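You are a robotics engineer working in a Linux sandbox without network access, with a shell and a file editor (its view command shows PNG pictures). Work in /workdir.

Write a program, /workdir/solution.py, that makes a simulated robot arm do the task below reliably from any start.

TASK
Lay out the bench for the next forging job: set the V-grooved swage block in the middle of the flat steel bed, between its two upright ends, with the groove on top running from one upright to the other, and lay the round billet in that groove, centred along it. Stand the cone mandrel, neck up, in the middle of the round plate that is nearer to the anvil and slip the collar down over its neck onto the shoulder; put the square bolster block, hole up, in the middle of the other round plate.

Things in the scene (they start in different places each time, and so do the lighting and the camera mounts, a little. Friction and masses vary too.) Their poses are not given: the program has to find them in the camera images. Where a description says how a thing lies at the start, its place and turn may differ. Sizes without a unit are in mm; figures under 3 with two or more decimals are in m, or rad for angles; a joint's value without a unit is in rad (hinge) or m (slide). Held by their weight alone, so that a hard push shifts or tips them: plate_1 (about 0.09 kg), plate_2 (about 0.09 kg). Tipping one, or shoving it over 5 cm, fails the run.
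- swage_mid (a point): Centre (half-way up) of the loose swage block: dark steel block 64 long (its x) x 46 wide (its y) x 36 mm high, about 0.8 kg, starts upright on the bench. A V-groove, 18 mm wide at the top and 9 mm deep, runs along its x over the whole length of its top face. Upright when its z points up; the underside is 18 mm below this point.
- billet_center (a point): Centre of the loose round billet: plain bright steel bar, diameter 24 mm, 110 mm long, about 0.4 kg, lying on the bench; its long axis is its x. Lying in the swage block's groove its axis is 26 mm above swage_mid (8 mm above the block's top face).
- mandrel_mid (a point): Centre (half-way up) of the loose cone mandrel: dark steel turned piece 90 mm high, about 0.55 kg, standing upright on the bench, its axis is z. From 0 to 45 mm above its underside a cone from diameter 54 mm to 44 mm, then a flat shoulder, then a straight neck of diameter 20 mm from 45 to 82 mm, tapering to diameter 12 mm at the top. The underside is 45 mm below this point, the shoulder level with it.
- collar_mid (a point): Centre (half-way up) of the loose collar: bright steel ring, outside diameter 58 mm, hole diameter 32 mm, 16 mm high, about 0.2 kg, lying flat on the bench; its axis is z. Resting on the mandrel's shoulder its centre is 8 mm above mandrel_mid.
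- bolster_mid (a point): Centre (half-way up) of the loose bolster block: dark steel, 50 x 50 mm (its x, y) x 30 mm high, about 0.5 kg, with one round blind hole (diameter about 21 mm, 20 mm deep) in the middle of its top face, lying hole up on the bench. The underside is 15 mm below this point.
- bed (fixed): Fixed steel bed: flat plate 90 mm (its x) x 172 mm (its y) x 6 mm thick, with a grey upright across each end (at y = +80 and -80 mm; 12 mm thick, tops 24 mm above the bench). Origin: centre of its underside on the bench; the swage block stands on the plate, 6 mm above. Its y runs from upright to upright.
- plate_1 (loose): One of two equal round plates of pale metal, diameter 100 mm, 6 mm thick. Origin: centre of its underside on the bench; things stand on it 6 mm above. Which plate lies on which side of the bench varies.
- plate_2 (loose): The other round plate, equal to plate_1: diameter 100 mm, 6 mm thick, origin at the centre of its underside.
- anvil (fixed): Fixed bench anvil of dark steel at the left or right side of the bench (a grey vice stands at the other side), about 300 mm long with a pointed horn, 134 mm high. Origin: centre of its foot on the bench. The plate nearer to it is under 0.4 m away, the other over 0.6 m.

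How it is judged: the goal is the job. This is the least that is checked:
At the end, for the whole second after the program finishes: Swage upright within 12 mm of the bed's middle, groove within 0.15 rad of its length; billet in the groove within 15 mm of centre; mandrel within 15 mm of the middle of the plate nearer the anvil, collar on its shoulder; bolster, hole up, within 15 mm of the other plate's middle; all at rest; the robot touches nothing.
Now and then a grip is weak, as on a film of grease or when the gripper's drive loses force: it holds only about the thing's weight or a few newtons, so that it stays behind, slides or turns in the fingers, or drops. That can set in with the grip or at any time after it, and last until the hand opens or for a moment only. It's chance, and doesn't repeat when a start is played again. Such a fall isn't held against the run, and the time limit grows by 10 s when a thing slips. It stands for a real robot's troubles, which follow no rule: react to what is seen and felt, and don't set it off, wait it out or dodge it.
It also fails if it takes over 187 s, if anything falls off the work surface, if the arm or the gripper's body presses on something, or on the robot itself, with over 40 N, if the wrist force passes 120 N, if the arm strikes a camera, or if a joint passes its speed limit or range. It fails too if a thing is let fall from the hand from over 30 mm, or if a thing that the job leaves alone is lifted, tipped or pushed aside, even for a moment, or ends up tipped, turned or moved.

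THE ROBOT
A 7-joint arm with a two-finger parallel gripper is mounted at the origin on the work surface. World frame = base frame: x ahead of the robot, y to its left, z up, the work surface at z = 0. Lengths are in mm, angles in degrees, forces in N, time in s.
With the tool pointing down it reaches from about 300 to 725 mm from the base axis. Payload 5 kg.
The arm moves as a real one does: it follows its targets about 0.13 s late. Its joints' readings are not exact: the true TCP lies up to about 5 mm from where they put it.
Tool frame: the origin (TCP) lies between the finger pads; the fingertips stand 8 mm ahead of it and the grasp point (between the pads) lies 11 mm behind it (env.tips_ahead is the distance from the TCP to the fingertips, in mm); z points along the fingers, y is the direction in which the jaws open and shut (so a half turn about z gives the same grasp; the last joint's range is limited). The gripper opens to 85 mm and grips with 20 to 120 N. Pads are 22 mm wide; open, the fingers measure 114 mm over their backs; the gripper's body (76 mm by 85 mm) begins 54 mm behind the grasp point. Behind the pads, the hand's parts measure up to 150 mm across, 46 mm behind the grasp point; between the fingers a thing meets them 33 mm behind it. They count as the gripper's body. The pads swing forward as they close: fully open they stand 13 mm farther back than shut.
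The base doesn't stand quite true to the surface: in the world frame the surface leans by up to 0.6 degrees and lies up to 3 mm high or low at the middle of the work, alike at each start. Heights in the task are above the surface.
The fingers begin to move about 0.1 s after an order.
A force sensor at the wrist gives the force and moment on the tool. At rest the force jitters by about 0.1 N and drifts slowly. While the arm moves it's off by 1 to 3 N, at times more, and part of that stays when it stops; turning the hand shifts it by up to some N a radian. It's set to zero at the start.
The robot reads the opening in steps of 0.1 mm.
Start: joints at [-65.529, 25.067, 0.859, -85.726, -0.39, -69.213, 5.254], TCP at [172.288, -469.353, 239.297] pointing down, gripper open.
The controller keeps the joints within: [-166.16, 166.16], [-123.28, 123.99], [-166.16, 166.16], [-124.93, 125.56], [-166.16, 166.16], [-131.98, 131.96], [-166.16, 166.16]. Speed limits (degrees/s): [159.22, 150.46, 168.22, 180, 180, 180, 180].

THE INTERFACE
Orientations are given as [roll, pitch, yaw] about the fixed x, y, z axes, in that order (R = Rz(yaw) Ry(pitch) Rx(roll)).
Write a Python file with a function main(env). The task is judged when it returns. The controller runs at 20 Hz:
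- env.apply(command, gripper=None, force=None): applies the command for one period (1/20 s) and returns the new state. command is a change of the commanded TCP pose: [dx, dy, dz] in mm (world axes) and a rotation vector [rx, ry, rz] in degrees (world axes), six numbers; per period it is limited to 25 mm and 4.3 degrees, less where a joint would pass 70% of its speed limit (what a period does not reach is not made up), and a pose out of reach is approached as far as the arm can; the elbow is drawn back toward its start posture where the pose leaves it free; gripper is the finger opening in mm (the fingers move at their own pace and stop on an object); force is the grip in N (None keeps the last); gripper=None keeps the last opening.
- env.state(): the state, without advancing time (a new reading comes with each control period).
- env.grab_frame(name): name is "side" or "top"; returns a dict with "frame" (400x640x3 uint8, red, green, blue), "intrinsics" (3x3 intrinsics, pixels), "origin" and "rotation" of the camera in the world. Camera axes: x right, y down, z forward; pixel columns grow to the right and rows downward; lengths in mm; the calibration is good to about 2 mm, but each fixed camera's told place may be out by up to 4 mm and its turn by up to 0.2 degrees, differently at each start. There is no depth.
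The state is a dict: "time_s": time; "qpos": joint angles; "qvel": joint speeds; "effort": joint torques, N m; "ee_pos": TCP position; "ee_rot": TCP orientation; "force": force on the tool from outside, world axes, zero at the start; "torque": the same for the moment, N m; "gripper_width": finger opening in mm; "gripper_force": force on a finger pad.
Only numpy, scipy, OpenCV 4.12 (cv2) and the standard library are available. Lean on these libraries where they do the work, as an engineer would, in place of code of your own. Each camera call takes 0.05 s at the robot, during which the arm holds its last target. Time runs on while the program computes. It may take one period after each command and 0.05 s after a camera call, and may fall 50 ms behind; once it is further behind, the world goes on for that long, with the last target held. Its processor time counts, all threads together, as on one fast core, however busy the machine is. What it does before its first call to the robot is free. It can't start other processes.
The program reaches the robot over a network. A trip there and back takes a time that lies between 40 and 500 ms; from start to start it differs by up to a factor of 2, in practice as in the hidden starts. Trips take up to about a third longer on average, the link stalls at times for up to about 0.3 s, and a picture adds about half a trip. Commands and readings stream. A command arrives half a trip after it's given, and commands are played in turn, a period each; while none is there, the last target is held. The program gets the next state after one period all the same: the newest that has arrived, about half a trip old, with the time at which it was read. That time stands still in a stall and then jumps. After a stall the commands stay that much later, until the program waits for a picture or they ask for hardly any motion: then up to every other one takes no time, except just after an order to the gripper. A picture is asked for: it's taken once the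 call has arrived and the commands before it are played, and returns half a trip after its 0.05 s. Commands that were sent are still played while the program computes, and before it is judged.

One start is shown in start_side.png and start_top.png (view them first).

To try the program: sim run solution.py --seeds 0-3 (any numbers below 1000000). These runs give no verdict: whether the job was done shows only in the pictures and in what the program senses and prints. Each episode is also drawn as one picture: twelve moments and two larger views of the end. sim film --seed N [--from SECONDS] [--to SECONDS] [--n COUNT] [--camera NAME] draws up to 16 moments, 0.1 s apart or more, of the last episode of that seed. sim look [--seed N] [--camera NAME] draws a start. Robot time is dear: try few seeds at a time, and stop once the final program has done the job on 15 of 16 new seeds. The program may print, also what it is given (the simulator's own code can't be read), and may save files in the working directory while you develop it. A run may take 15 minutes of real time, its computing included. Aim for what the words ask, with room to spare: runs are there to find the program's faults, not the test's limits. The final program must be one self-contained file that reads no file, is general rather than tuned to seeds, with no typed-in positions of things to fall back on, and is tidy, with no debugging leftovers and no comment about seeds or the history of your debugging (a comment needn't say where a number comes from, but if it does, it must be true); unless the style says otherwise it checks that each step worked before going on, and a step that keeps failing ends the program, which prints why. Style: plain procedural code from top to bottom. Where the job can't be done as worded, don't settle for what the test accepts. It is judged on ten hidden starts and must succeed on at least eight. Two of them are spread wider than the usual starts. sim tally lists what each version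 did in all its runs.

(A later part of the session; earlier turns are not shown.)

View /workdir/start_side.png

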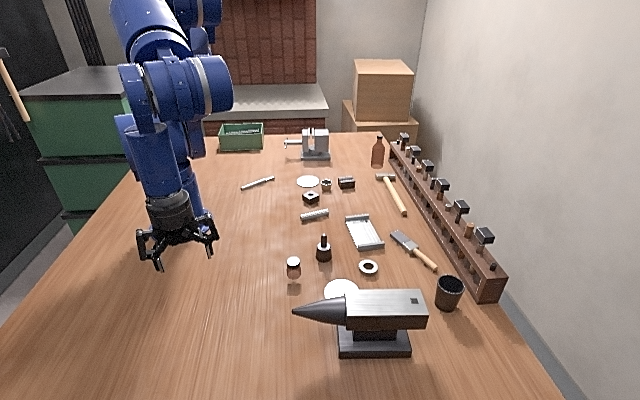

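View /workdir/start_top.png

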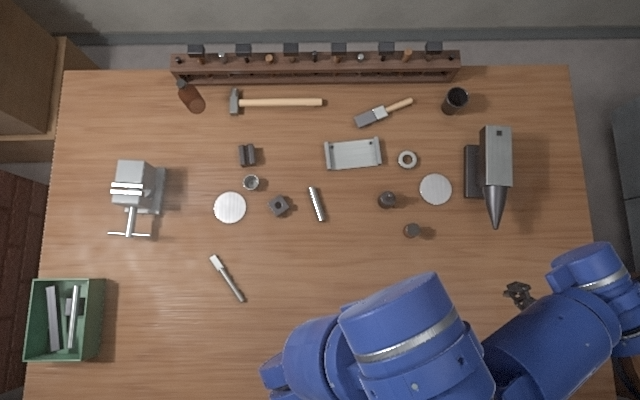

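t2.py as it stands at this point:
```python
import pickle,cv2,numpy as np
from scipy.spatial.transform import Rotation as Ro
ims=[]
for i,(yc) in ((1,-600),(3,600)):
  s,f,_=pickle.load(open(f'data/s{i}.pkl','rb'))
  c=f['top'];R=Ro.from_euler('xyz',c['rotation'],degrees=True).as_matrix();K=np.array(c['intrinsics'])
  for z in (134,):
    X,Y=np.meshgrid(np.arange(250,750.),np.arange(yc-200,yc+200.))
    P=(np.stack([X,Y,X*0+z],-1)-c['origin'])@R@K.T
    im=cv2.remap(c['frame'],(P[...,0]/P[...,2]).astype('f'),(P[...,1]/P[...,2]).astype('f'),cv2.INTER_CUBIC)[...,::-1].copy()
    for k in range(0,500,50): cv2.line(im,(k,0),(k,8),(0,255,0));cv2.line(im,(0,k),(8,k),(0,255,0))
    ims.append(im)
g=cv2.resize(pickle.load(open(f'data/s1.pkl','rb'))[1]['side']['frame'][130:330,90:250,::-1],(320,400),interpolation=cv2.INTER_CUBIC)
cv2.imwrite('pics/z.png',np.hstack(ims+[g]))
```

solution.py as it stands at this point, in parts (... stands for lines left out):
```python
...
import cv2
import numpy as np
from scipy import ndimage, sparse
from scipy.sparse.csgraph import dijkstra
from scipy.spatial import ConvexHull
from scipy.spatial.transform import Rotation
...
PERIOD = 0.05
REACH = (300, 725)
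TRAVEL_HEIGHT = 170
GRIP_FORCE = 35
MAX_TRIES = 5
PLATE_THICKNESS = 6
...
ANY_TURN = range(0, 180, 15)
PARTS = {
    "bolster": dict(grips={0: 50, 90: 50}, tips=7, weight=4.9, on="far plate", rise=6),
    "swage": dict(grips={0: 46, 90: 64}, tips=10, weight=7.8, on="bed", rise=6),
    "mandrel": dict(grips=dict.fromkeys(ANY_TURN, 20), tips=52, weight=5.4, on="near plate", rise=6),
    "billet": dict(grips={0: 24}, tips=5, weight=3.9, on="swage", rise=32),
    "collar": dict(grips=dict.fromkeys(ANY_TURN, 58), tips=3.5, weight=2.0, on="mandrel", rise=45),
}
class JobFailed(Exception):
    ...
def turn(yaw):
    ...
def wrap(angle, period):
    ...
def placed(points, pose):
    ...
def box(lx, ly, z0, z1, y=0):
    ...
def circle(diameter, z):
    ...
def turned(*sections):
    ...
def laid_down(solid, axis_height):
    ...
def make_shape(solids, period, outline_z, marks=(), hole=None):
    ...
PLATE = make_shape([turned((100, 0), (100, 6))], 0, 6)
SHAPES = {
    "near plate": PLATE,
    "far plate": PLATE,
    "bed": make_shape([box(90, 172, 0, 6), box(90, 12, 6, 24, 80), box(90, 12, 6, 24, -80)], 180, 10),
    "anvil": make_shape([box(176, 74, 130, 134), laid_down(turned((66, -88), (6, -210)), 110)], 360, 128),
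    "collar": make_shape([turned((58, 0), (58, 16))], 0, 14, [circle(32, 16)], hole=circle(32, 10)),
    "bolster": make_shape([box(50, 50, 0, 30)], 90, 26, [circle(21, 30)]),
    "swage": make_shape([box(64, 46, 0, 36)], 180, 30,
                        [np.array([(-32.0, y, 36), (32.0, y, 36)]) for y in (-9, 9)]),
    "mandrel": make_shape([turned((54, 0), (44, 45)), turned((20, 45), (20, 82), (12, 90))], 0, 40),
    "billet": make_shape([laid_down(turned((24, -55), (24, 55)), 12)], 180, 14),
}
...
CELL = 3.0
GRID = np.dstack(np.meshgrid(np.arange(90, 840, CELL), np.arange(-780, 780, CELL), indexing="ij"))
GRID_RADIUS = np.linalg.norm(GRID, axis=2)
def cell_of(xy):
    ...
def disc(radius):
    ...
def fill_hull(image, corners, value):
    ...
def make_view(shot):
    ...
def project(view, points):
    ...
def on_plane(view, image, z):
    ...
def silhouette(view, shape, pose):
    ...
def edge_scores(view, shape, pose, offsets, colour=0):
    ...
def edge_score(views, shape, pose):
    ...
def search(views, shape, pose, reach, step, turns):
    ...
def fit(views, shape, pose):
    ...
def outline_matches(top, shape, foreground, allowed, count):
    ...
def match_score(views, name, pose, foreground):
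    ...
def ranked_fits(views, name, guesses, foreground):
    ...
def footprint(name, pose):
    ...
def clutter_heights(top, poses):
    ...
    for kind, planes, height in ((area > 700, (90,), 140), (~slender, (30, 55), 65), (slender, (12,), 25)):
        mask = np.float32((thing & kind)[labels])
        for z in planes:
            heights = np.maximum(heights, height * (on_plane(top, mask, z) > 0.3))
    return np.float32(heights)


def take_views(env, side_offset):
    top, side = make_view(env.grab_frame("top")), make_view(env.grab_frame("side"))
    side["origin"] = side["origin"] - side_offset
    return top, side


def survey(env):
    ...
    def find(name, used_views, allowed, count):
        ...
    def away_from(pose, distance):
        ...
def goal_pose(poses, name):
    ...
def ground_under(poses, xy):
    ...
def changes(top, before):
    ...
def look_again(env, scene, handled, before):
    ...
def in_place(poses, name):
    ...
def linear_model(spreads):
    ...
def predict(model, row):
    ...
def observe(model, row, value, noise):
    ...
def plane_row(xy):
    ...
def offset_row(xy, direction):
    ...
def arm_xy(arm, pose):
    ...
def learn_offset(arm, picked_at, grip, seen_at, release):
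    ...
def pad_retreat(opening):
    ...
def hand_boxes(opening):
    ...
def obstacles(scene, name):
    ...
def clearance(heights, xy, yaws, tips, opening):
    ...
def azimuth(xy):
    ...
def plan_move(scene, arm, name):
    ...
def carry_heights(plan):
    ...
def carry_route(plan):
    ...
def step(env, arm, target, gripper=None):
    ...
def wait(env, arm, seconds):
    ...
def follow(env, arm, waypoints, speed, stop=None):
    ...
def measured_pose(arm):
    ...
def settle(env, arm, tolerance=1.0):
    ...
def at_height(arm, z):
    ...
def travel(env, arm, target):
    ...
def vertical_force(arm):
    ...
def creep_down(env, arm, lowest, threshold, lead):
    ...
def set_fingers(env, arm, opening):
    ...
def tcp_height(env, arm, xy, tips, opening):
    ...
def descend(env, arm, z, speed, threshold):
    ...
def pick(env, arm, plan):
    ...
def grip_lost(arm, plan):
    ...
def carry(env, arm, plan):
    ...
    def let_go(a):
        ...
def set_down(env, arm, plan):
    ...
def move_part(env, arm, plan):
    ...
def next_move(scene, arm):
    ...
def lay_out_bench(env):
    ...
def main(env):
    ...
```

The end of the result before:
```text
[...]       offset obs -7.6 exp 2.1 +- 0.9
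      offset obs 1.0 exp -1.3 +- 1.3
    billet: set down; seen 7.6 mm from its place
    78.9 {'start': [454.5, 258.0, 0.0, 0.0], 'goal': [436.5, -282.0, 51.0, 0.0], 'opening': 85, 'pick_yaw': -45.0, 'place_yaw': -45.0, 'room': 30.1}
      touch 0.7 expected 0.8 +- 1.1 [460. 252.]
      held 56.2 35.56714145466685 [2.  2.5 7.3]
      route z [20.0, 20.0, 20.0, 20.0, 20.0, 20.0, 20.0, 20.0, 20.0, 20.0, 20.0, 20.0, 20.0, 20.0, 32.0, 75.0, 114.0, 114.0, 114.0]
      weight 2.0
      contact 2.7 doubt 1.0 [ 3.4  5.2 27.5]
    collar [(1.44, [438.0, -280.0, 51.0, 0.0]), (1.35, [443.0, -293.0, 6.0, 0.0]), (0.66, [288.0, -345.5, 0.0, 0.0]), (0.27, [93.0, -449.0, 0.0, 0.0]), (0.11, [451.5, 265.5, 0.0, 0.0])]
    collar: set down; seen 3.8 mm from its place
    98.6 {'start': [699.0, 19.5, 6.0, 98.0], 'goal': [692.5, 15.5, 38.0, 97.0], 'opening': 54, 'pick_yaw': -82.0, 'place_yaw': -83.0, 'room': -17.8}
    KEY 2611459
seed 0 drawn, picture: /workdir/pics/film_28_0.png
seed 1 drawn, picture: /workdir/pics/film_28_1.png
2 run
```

```bash
cd /workdir; cat > t5.py <<'E'
import pickle,sys
from solution import *
rows=[]
for sd in sys.argv[1:]:
    r=pickle.load(open(f'data/run{sd}.pkl','rb')); fr=r['frames']
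    t0,t1,t2=[make_view(fr[k][1]) for k in (-6,-4,-2)]
    up=lambda im,f:cv2.resize(im,None,fx=f,fy=f,interpolation=cv2.INTER_CUBIC)
    a=up(fr[-2][1]['frame'][110:260,150:470,::-1],3); b=up(fr[-1][1]['frame'][140:290,220:430,::-1],3)
    rows.append(np.hstack([a,b]))
    c=cv2.cvtColor(np.uint8(255*np.maximum(changes(t1,t0),changes(t2,t1))),cv2.COLOR_GRAY2BGR)
    rows.append(np.hstack([up(c[110:260,150:470],3),cv2.resize(c,(630,450))]))
cv2.imwrite('pics/z.png',np.vstack(rows))
E
python3 t5.py 0 1
```

View /workdir/pics/z.png

View /workdir/pics/film_28_0.png

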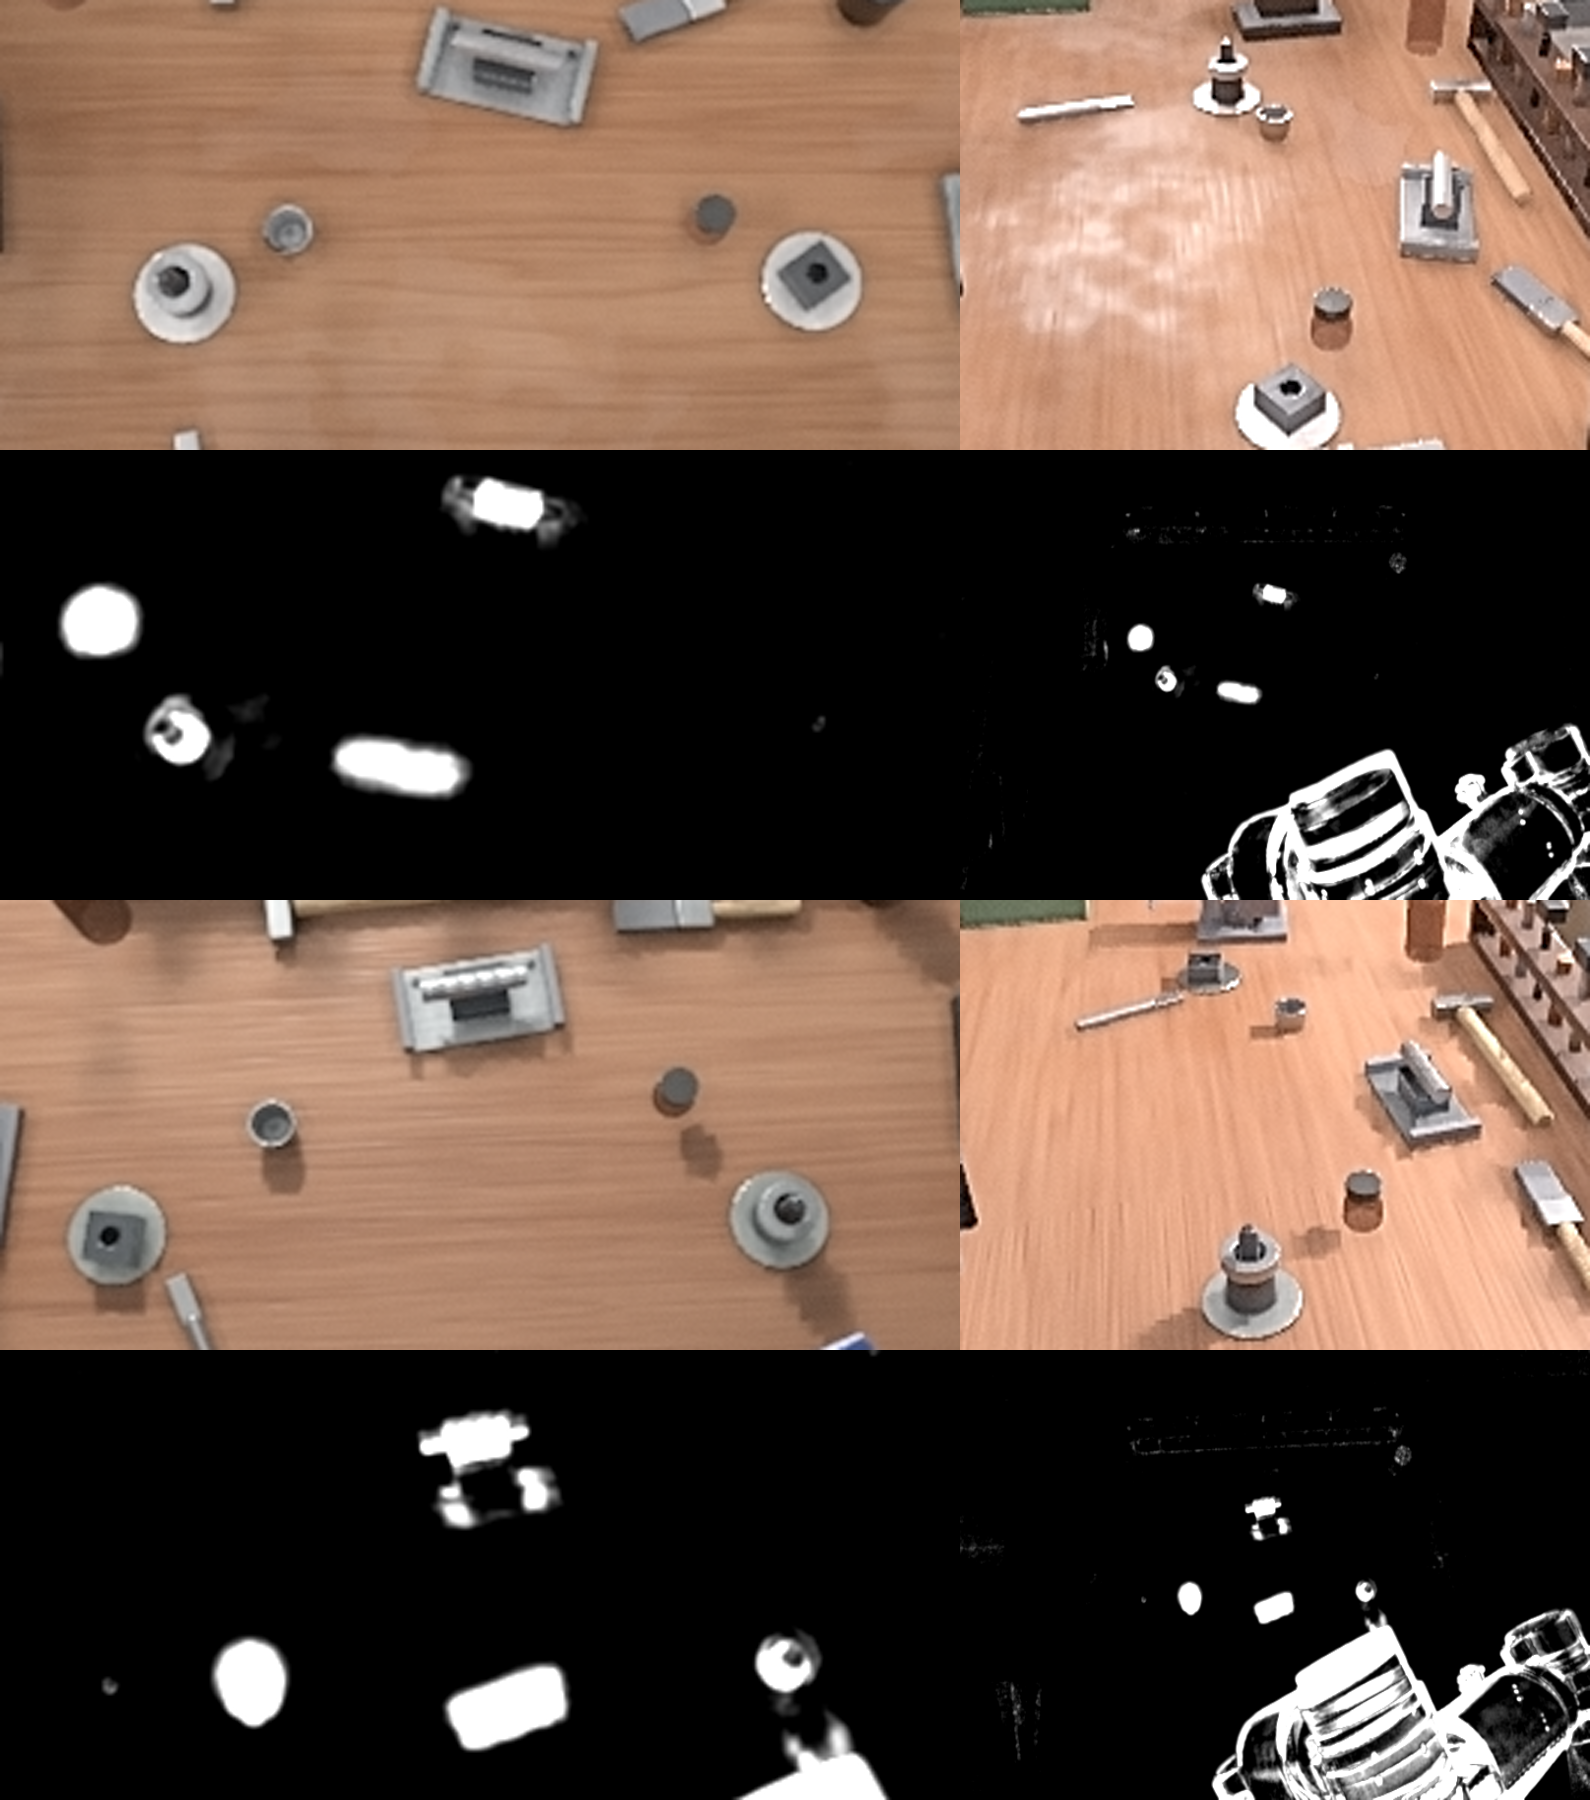

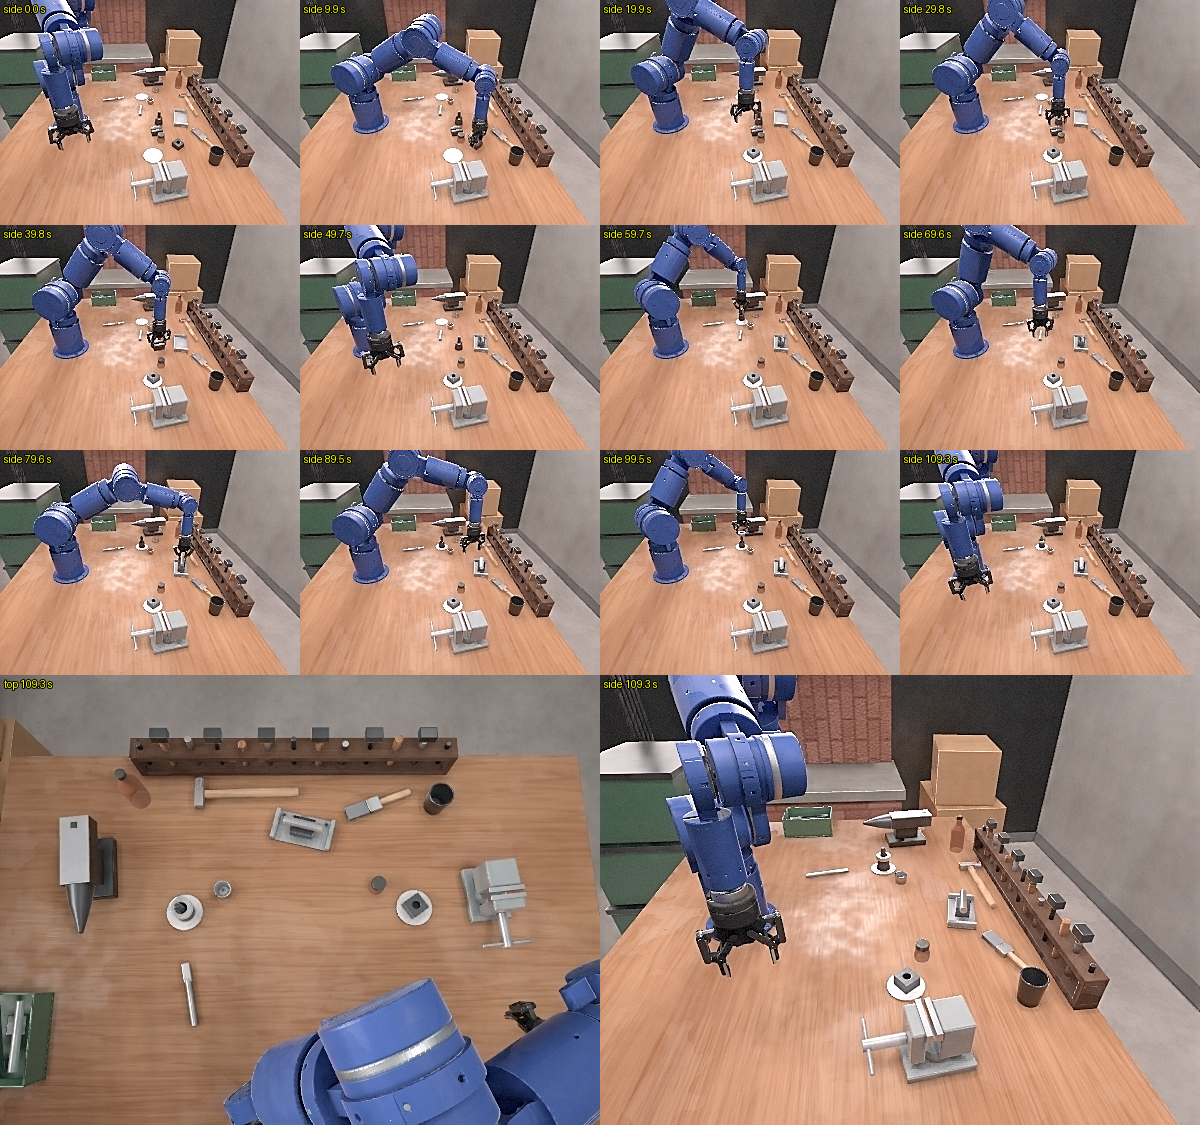

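```bash
cd /workdir; cat > t6.py <<'E'
import pickle,sys,numpy as np
np.set_printoptions(suppress=True,linewidth=200)
r=pickle.load(open(f'data/run{sys.argv[1]}.pkl','rb'))
a,b=float(sys.argv[2]),float(sys.argv[3]); k=int(sys.argv[4]) if len(sys.argv)>4 else 2
for c,g,s in r['states'][::k]:
    if a<s['time_s']<b: print('%.2f'%s['time_s'],g,s['ee_pos'].round(1),s['force'].round(1),s['torque'].round(2),round(s['gripper_width'],1),round(s['gripper_force'],1))
E
python3 t6.py 0 24.5 30 2; echo; python3 t6.py 1 91 95.5 2; echo;  python3 t6.py 1 102.2 103 1
cat > t7.py <<'E'
import pickle,types
from solution import *
for i in (0,1,3,4,9):
    s,f,_=pickle.load(open(f'data/s{i}.pkl','rb'))
    env=types.SimpleNamespace(grab_frame=lambda n:f[n]); sc=survey(env); v=take_views(env,sc['side_offset'])
    n,l,st,c=cv2.connectedComponentsWithStats(np.uint8(sc['clutter']==65))
    for k in range(1,n):
        xy=GRID[0,0]+c[k][::-1]*CELL
        if 150<st[k,4]<400 and xy[0]<720 and abs(xy[1])<400:
            res=[]
            for d in range(36,56,3):
              for h in range(25,80,5):
                sh=make_shape([turned((d,0),(d,h))],0,h); p=fit(v,sh,np.r_[xy,0,0]); res.append((round(edge_score(v,sh,p),2),d,h,(p[:2]-xy).round().tolist()))
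            print(i,xy.round(),sorted(res)[::-1][:3])
E
python3 t7.py
```

```text
24.59 None [ 530.  -155.     1.2] [ 2.  -0.4  0.5] [-0.01 -0.07  0.  ] 85.0 0.0
24.68 None [ 529.9 -155.     1.2] [ 2.2 -0.5  0.1] [-0.02 -0.07 -0.  ] 85.0 0.0
24.77 None [ 529.9 -155.     1.2] [ 1.7 -0.3  0.2] [-0.01 -0.06 -0.  ] 85.0 0.0
24.88 None [ 529.9 -155.     1.2] [ 1.8 -0.4  0. ] [-0.01 -0.07 -0.  ] 85.0 0.0
24.98 None [ 530.5 -155.1    1. ] [ 2.  -0.6  0.2] [-0.02 -0.07 -0.01] 85.0 0.0
25.07 None [ 530.2 -155.     0.4] [ 2.  -0.6 -0. ] [-0.02 -0.07 -0.  ] 85.0 0.0
25.18 None [ 530.5 -155.1    0.2] [ 1.8 -0.7 -0.1] [-0.02 -0.07  0.01] 85.0 0.0
25.29 None [ 530.9 -155.2    0.4] [ 2.  -0.5  0.3] [-0.01 -0.06  0.  ] 85.0 0.0
25.38 None [ 530.9 -155.2    0.4] [ 1.9 -0.5 -0.3] [-0.02 -0.07 -0.01] 85.0 0.0
25.48 None [ 530.9 -155.2    0.4] [ 1.8 -0.4  0. ] [-0.01 -0.07  0.01] 85.0 0.0
25.57 None [ 531.4 -155.3    0.4] [ 2.2 -0.8 -0.5] [-0.02 -0.07 -0.01] 85.0 0.0
25.69 None [ 531.1 -155.2   -0.2] [ 1.7 -0.5  0.3] [-0.01 -0.07  0.  ] 85.0 0.0
25.78 None [ 530.9 -155.2   -0.5] [ 2.1 -0.3  0.1] [-0.02 -0.06 -0.01] 85.0 0.0
25.88 None [ 530.9 -155.2   -0.5] [ 1.9 -0.5  0.1] [-0.02 -0.06 -0.  ] 85.0 0.0
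25.98 None [ 530.9 -155.2   -0.5] [ 1.6 -0.5  0.2] [-0.02 -0.06  0.  ] 85.0 0.0
26.07 None [ 530.9 -155.2   -0.5] [ 1.9 -0.7  0.3] [-0.02 -0.07 -0.  ] 85.0 0.0
26.18 None [ 530.9 -155.2   -0.5] [ 1.9 -0.4 -0. ] [-0.02 -0.07 -0.01] 85.0 0.0
26.27 None [ 530.9 -155.2   -0.5] [ 1.8 -0.7  0.1] [-0.02 -0.07 -0.  ] 85.0 0.0
26.38 None [ 530.9 -155.2   -0.9] [-2.   1.6 14. ] [ 0.47 -0.05  0.12] 85.0 7.1
26.49 None [ 530.9 -155.2   -0.9] [-0.9  2.2 17.3] [ 0.52 -0.32  0.13] 85.0 8.6
26.59 None [ 530.9 -155.2   -0.9] [-1.   1.7 16.7] [ 0.5  -0.33  0.13] 85.0 8.3
26.68 None [ 530.9 -155.2   -0.9] [-0.7  1.9 16.5] [ 0.51 -0.32  0.13] 85.0 8.2
26.78 None [ 530.9 -155.2   -0.9] [-0.5  1.7 16.5] [ 0.51 -0.32  0.13] 85.0 8.2
26.88 None [ 530.9 -155.2   -0.9] [-0.7  1.9 16.4] [ 0.5  -0.33  0.12] 85.0 8.1
26.92 None [ 530.8 -155.2   -0.7] [ 0.4 -0.7  3.3] [-0.04  0.06 -0.  ] 85.0 1.8
26.92 None [ 530.8 -155.2   -0.7] [ 0.4 -0.7  3.3] [-0.04  0.06 -0.  ] 85.0 1.8
27.18 None [ 531.1 -155.2   13.6] [ 1.8 -0.6  0.5] [-0.01 -0.08 -0.  ] 85.0 0.0
27.28 None [ 532.1 -155.5   17.1] [ 2.  -0.5 -0. ] [-0.01 -0.07  0.  ] 85.0 0.0
27.38 None [ 531.7 -155.4   17.2] [ 1.8 -0.4 -0.3] [-0.01 -0.07  0.  ] 85.0 0.0
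27.47 None [ 531.5 -155.4   17.2] [ 1.9 -0.4 -0.1] [-0.01 -0.07 -0.  ] 85.0 0.0
27.59 None [ 531.3 -155.3   17.2] [ 2.1 -0.3 -0. ] [-0.01 -0.07  0.  ] 85.0 0.0
27.67 None [ 531.2 -155.3   17.2] [ 1.9 -0.5 -0.2] [-0.01 -0.08 -0.  ] 84.5 0.0
27.78 None [ 531.1 -155.3   17.2] [ 2.  -0.2 -0.1] [-0.01 -0.06 -0.  ] 69.3 0.0
27.89 None [ 531.1 -155.3   17.4] [-2.   0.8 21.8] [ 0.22  0.41 -0.02] 63.4 37.1
27.98 None [ 531.1 -155.3   17.4] [-2.7  0.9 21.6] [ 0.23  0.48 -0.  ] 63.4 37.0
28.09 None [ 531.1 -155.3   17.3] [ 2.1  0.1 -0.6] [ 0.09 -0.24  0.01] 63.3 40.5
28.18 None [ 531.1 -155.3   17.3] [ 2.1 -0.2 -0.2] [ 0.07 -0.24  0.  ] 63.3 40.5
28.29 None [ 531.1 -155.3   17.3] [ 2.1  0.1 -0.1] [ 0.07 -0.23  0.  ] 63.3 40.5
28.36 None [ 530.1 -155.1   17.6] [ 3.  -0.4 -4.1] [-0.03 -0.37 -0.01] 63.3 39.7
28.42 None [ 528.8 -154.9   19.3] [ 2.1 -0.4 -3.9] [-0.   -0.34 -0.01] 63.3 39.3
28.42 None [ 528.8 -154.9   19.3] [ 2.1 -0.4 -3.9] [-0.   -0.34 -0.01] 63.3 39.3
28.69 None [ 532.2 -155.8   44.1] [ 3.1 -1.1  0.3] [-0.04 -0.15 -0.  ] 54.1 0.0
28.77 None [ 532.8 -156.    46.9] [ 1.8 -0.   0.4] [ 0.01 -0.07  0.  ] 41.3 0.0
28.89 None [ 530.7 -155.6   47.2] [ 4.5 -3.   3.2] [-0.4  -0.55  0.  ] 22.9 2.4
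28.99 None [ 528.5 -155.3   52.1] [ 2.2 -0.8 -0.3] [-0.03 -0.05  0.01] 6.8 0.0
29.09 None [ 529.5 -155.4   62.2] [ 2.3 -0.6 -0.1] [-0.02 -0.07  0.  ] 0.0 0.0
29.17 None [ 531.2 -155.9   69.7] [ 2.6 -1.2  0.6] [-0.   -0.07  0.01] 0.5 0.0
29.29 None [ 532.1 -156.1   73.6] [ 1.9 -0.7 -0.3] [-0.01 -0.06 -0.  ] 18.3 0.0
29.39 None [ 532.2 -155.5   73.4] [ 1.7 -0.3 -0.4] [-0.01 -0.07  0.  ] 33.3 0.0
29.49 None [ 532.3 -155.2   73.3] [ 1.9 -0.3  0. ] [-0.01 -0.07 -0.01] 48.2 0.0
29.59 None [ 532.3 -155.4   73.3] [ 1.7 -0.5 -0.1] [-0.01 -0.06 -0.01] 62.9 0.0
29.69 None [ 532.2 -155.5   73.3] [ 2.  -0.6 -0.2] [-0.02 -0.06 -0.  ] 76.8 0.0
29.79 None [ 532.2 -155.5   73.2] [ 1.7 -0.3 -0.3] [-0.01 -0.06 -0.  ] 79.9 0.0
29.88 None [ 531.8 -155.5   72.4] [ 2.  -0.5 -0.2] [-0.   -0.07  0.  ] 79.9 0.0
29.98 None [ 531.6 -155.2   71.6] [ 2.3 -0.3 -0.2] [-0.03 -0.06 -0.01] 79.9 0.0

91.09 None [ 382.  -152.5   32.5] [ 1.   2.8 -1.8] [ 0.02 -0.02  0.04] 56.0 37.5
91.17 None [ 382.  -165.3   32.6] [ 1.3  2.8 -1.4] [ 0.   -0.01  0.04] 56.0 37.5
91.28 None [ 380.8 -182.5   34.3] [ 1.3  1.6 -1.9] [-0.04 -0.03  0.04] 56.0 37.5
91.37 None [ 378.1 -193.3   39.3] [ 1.9  1.3 -2.8] [-0.02  0.01  0.05] 56.0 37.5
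91.49 None [ 378.4 -206.4   53.9] [ 1.6  2.6 -2.5] [ 0.01 -0.    0.05] 56.0 37.5
91.58 None [ 380.7 -216.2   66.9] [ 2.4  1.5 -1.4] [ 0.   -0.02  0.05] 56.0 37.5
91.69 None [ 384.  -227.6   81.6] [ 1.3  2.3 -2. ] [-0.   -0.    0.04] 56.0 37.5
91.78 None [ 387.3 -235.9   92.4] [ 1.3  1.1 -1.6] [-0.   -0.    0.04] 56.0 37.5
91.89 None [ 393.5 -246.8  107.4] [ 1.7  2.3 -1.9] [0.   0.   0.04] 56.0 37.5
91.99 None [ 401.6 -256.8  119.5] [ 0.6  2.6 -1.4] [0.03 0.05 0.04] 56.0 37.5
92.09 None [ 414.5 -269.3  128.5] [ 2.2  2.1 -1.6] [-0.01 -0.01  0.03] 56.0 37.5
92.19 None [ 426.8 -280.4  129.9] [ 2.5  1.4 -1.6] [-0.03 -0.04  0.04] 56.0 37.5
92.28 None [ 435.  -287.   127.9] [ 2.3  0.8 -1.6] [-0.05 -0.06  0.03] 56.0 37.5
92.39 None [ 439.5 -290.3  125.9] [ 1.9  1.6 -2. ] [-0.04 -0.06  0.04] 56.0 37.5
92.49 None [ 439.9 -290.   125.4] [ 1.5  2.2 -2. ] [ 0.   -0.01  0.03] 56.0 37.5
92.59 None [ 440.2 -290.   125.5] [ 1.6  1.8 -1.9] [ 0.01 -0.01  0.04] 56.0 37.5
92.68 None [ 440.9 -290.7  126. ] [ 1.8  1.7 -1.7] [ 0.   -0.02  0.04] 56.0 37.5
92.79 None [ 441.3 -291.1  126.2] [ 1.9  2.1 -1.9] [ 0.01 -0.02  0.05] 56.0 37.5
92.88 None [ 441.1 -291.1  125.5] [ 2.1  1.8 -1.7] [ 0.01 -0.02  0.04] 56.0 37.5
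92.99 None [ 440.7 -290.9  124.2] [ 1.7  2.3 -1.9] [ 0.   -0.02  0.04] 56.0 37.5
93.09 None [ 440.1 -290.6  122.1] [ 0.5  2.7 -1.3] [0.06 0.09 0.04] 56.0 37.5
93.17 None [ 442.1 -291.6  119.8] [ 2.4  1.6 -1.9] [-0.01 -0.04  0.04] 56.0 37.5
93.28 None [ 442.9 -291.9  115.1] [ 1.5  1.7 -1.8] [-0.01 -0.03  0.04] 56.0 37.5
93.38 None [ 441.7 -291.2  110. ] [ 1.6  2.1 -2.1] [ 0.   -0.    0.04] 56.0 37.5
93.49 None [ 441.6 -291.   105. ] [ 1.6  1.6 -1.7] [-0.   -0.01  0.04] 56.0 37.5
93.59 None [ 441.8 -291.   101.1] [ 1.9  1.6 -1.6] [-0.   -0.02  0.04] 56.0 37.5
93.69 None [ 441.8 -290.9   97. ] [ 1.7  1.8 -1.5] [ 0.   -0.02  0.04] 56.0 37.5
93.78 None [ 441.9 -290.8   93.2] [ 1.7  1.6 -1.9] [ 0.   -0.01  0.03] 56.0 37.5
93.89 None [ 441.7 -291.    88.9] [ 1.6  2.5 -1.9] [ 0.01 -0.01  0.04] 56.0 37.5
93.97 None [ 441.3 -291.4   86. ] [ 1.5  1.6 -1.4] [ 0.   -0.01  0.04] 56.0 37.5
94.07 None [ 441.  -291.7   82.1] [ 1.7  1.7 -1.5] [-0.   -0.01  0.04] 56.0 37.5
94.18 None [ 441.2 -291.4   77.5] [ 2.   1.7 -1.3] [ 0.01 -0.02  0.04] 56.0 37.5
94.29 None [ 441.2 -291.3   73.1] [ 2.4  1.7 -1.7] [ 0.   -0.02  0.05] 56.0 37.5
94.38 None [ 441.1 -291.4   69.5] [ 1.7  1.6 -1.6] [-0.01 -0.02  0.04] 56.0 37.5
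94.48 None [ 440.8 -291.4   66.2] [ 1.5  2.  -1.7] [ 0.01 -0.01  0.05] 56.0 37.5
94.59 None [ 440.6 -291.4   64.8] [ 1.4  2.  -1.6] [ 0.01 -0.02  0.04] 56.0 37.5
94.68 None [ 440.8 -291.1   64.8] [ 1.7  2.2 -1.6] [ 0.02 -0.02  0.04] 56.0 37.5
94.79 None [ 440.8 -291.1   64.8] [ 1.9  1.8 -1.5] [ 0.01 -0.01  0.04] 56.0 37.5
94.88 None [ 441.  -291.1   64.8] [ 1.9  2.2 -1.8] [ 0.   -0.02  0.03] 56.0 37.5
94.99 None [ 441.3 -291.2   64.8] [ 1.7  1.9 -1.5] [-0.   -0.02  0.04] 56.0 37.5
95.07 None [ 441.5 -291.3   64.8] [ 2.   1.8 -1.4] [-0.   -0.02  0.04] 56.0 37.5
95.19 None [ 441.7 -291.5   64.5] [ 2.2  4.3 18.3] [ 0.41 -0.1   0.03] 56.0 39.2
95.29 None [ 441.6 -291.5   64.5] [ 4.   4.6 26.2] [ 0.53 -0.42  0.02] 56.0 39.9
95.39 None [ 441.6 -291.4   64.5] [ 4.3  4.2 24.2] [ 0.43 -0.53  0.01] 56.0 39.8
95.47 74 [ 441.6 -291.4   64.5] [ 4.6  3.9 23.4] [ 0.41 -0.59  0.02] 56.0 39.7

102.24 None [702.3  12.3  52.8] [-1.  -0.5  0.1] [-0.01 -0.   -0.02] 53.9 0.0
102.30 None [702.   11.8  52.4] [-1.1 -0.6  0. ] [-0.01 -0.   -0.01] 53.9 0.0
102.35 None [701.7  11.4  52.2] [-0.7 -0.5  0. ] [-0.01  0.   -0.01] 53.9 0.0
102.39 None [701.6  11.1  52.1] [-0.8 -0.6  0.4] [-0.    0.   -0.01] 53.9 0.0
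102.44 None [701.6  10.8  52. ] [-0.7 -0.5  0. ] [-0.01  0.01 -0.01] 53.9 0.0
102.50 None [701.7  10.7  51.9] [-0.7 -0.7  0.3] [-0.01  0.   -0.01] 53.9 0.0
102.54 None [702.   10.7  51.7] [-0.9 -0.6  0.5] [-0.01  0.   -0.02] 53.9 0.0
102.60 None [702.4  10.8  51.3] [-1.2 -0.6  0.2] [-0.01  0.   -0.02] 53.9 0.0
102.63 None [702.8  10.9  50.9] [-1.2 -1.   0.3] [-0.01  0.   -0.01] 53.9 0.0
102.69 None [703.6  10.8  50.1] [-0.9  0.1  2.3] [ 0.11  0.21 -0.05] 53.9 1.0
102.75 None [703.6  10.5  49.3] [-11.4  11.9  81.6] [ 2.02  4.51 -0.42] 54.1 40.8
0 [536. 194.] [(np.float32(0.52), 36, 35, [4.0, 1.0]), (np.float32(0.5), 51, 30, [3.0, 4.0]), (np.float32(0.49), 39, 25, [4.0, 4.0])]
0 [ 550. -228.] [(np.float32(0.57), 39, 55, [-2.0, 0.0]), (np.float32(0.54), 42, 55, [-2.0, 2.0]), (np.float32(0.54), 39, 60, [-2.0, 0.0])]
1 [549. 227.] [(np.float32(0.6), 36, 35, [6.0, 4.0]), (np.float32(0.59), 39, 35, [5.0, 4.0]), (np.float32(0.57), 36, 40, [6.0, 3.0])]
1 [ 571. -187.] [(np.float32(0.64), 39, 60, [-2.0, 1.0]), (np.float32(0.64), 39, 55, [-0.0, 2.0]), (np.float32(0.62), 39, 50, [0.0, 0.0])]
3 [521. 192.] [(np.float32(0.66), 36, 35, [4.0, 2.0]), (np.float32(0.63), 39, 35, [3.0, 3.0]), (np.float32(0.61), 42, 30, [2.0, -0.0])]
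3 [ 564. -239.] [(np.float32(0.6), 39, 60, [-2.0, 3.0]), (np.float32(0.57), 42, 60, [-2.0, 3.0]), (np.float32(0.56), 39, 55, [-2.0, 2.0])]
4 [ 498. -193.] [(np.float32(0.55), 39, 55, [0.0, -0.0]), (np.float32(0.54), 42, 55, [-0.0, 0.0]), (np.float32(0.54), 36, 55, [-1.0, -0.0])]
4 [562. 235.] [(np.float32(0.58), 39, 35, [3.0, 2.0]), (np.float32(0.57), 45, 30, [4.0, 1.0]), (np.float32(0.57), 42, 25, [4.0, 4.0])]
9 [ 533. -196.] [(np.float32(0.57), 42, 45, [-0.0, 0.0]), (np.float32(0.56), 42, 55, [-2.0, 2.0]), (np.float32(0.56), 39, 55, [-2.0, 2.0])]
9 [679. 153.] [(np.float32(0.62), 39, 35, [4.0, 0.0]), (np.float32(0.6), 39, 30, [6.0, 4.0]), (np.float32(0.6), 36, 35, [4.0, 2.0])]
```

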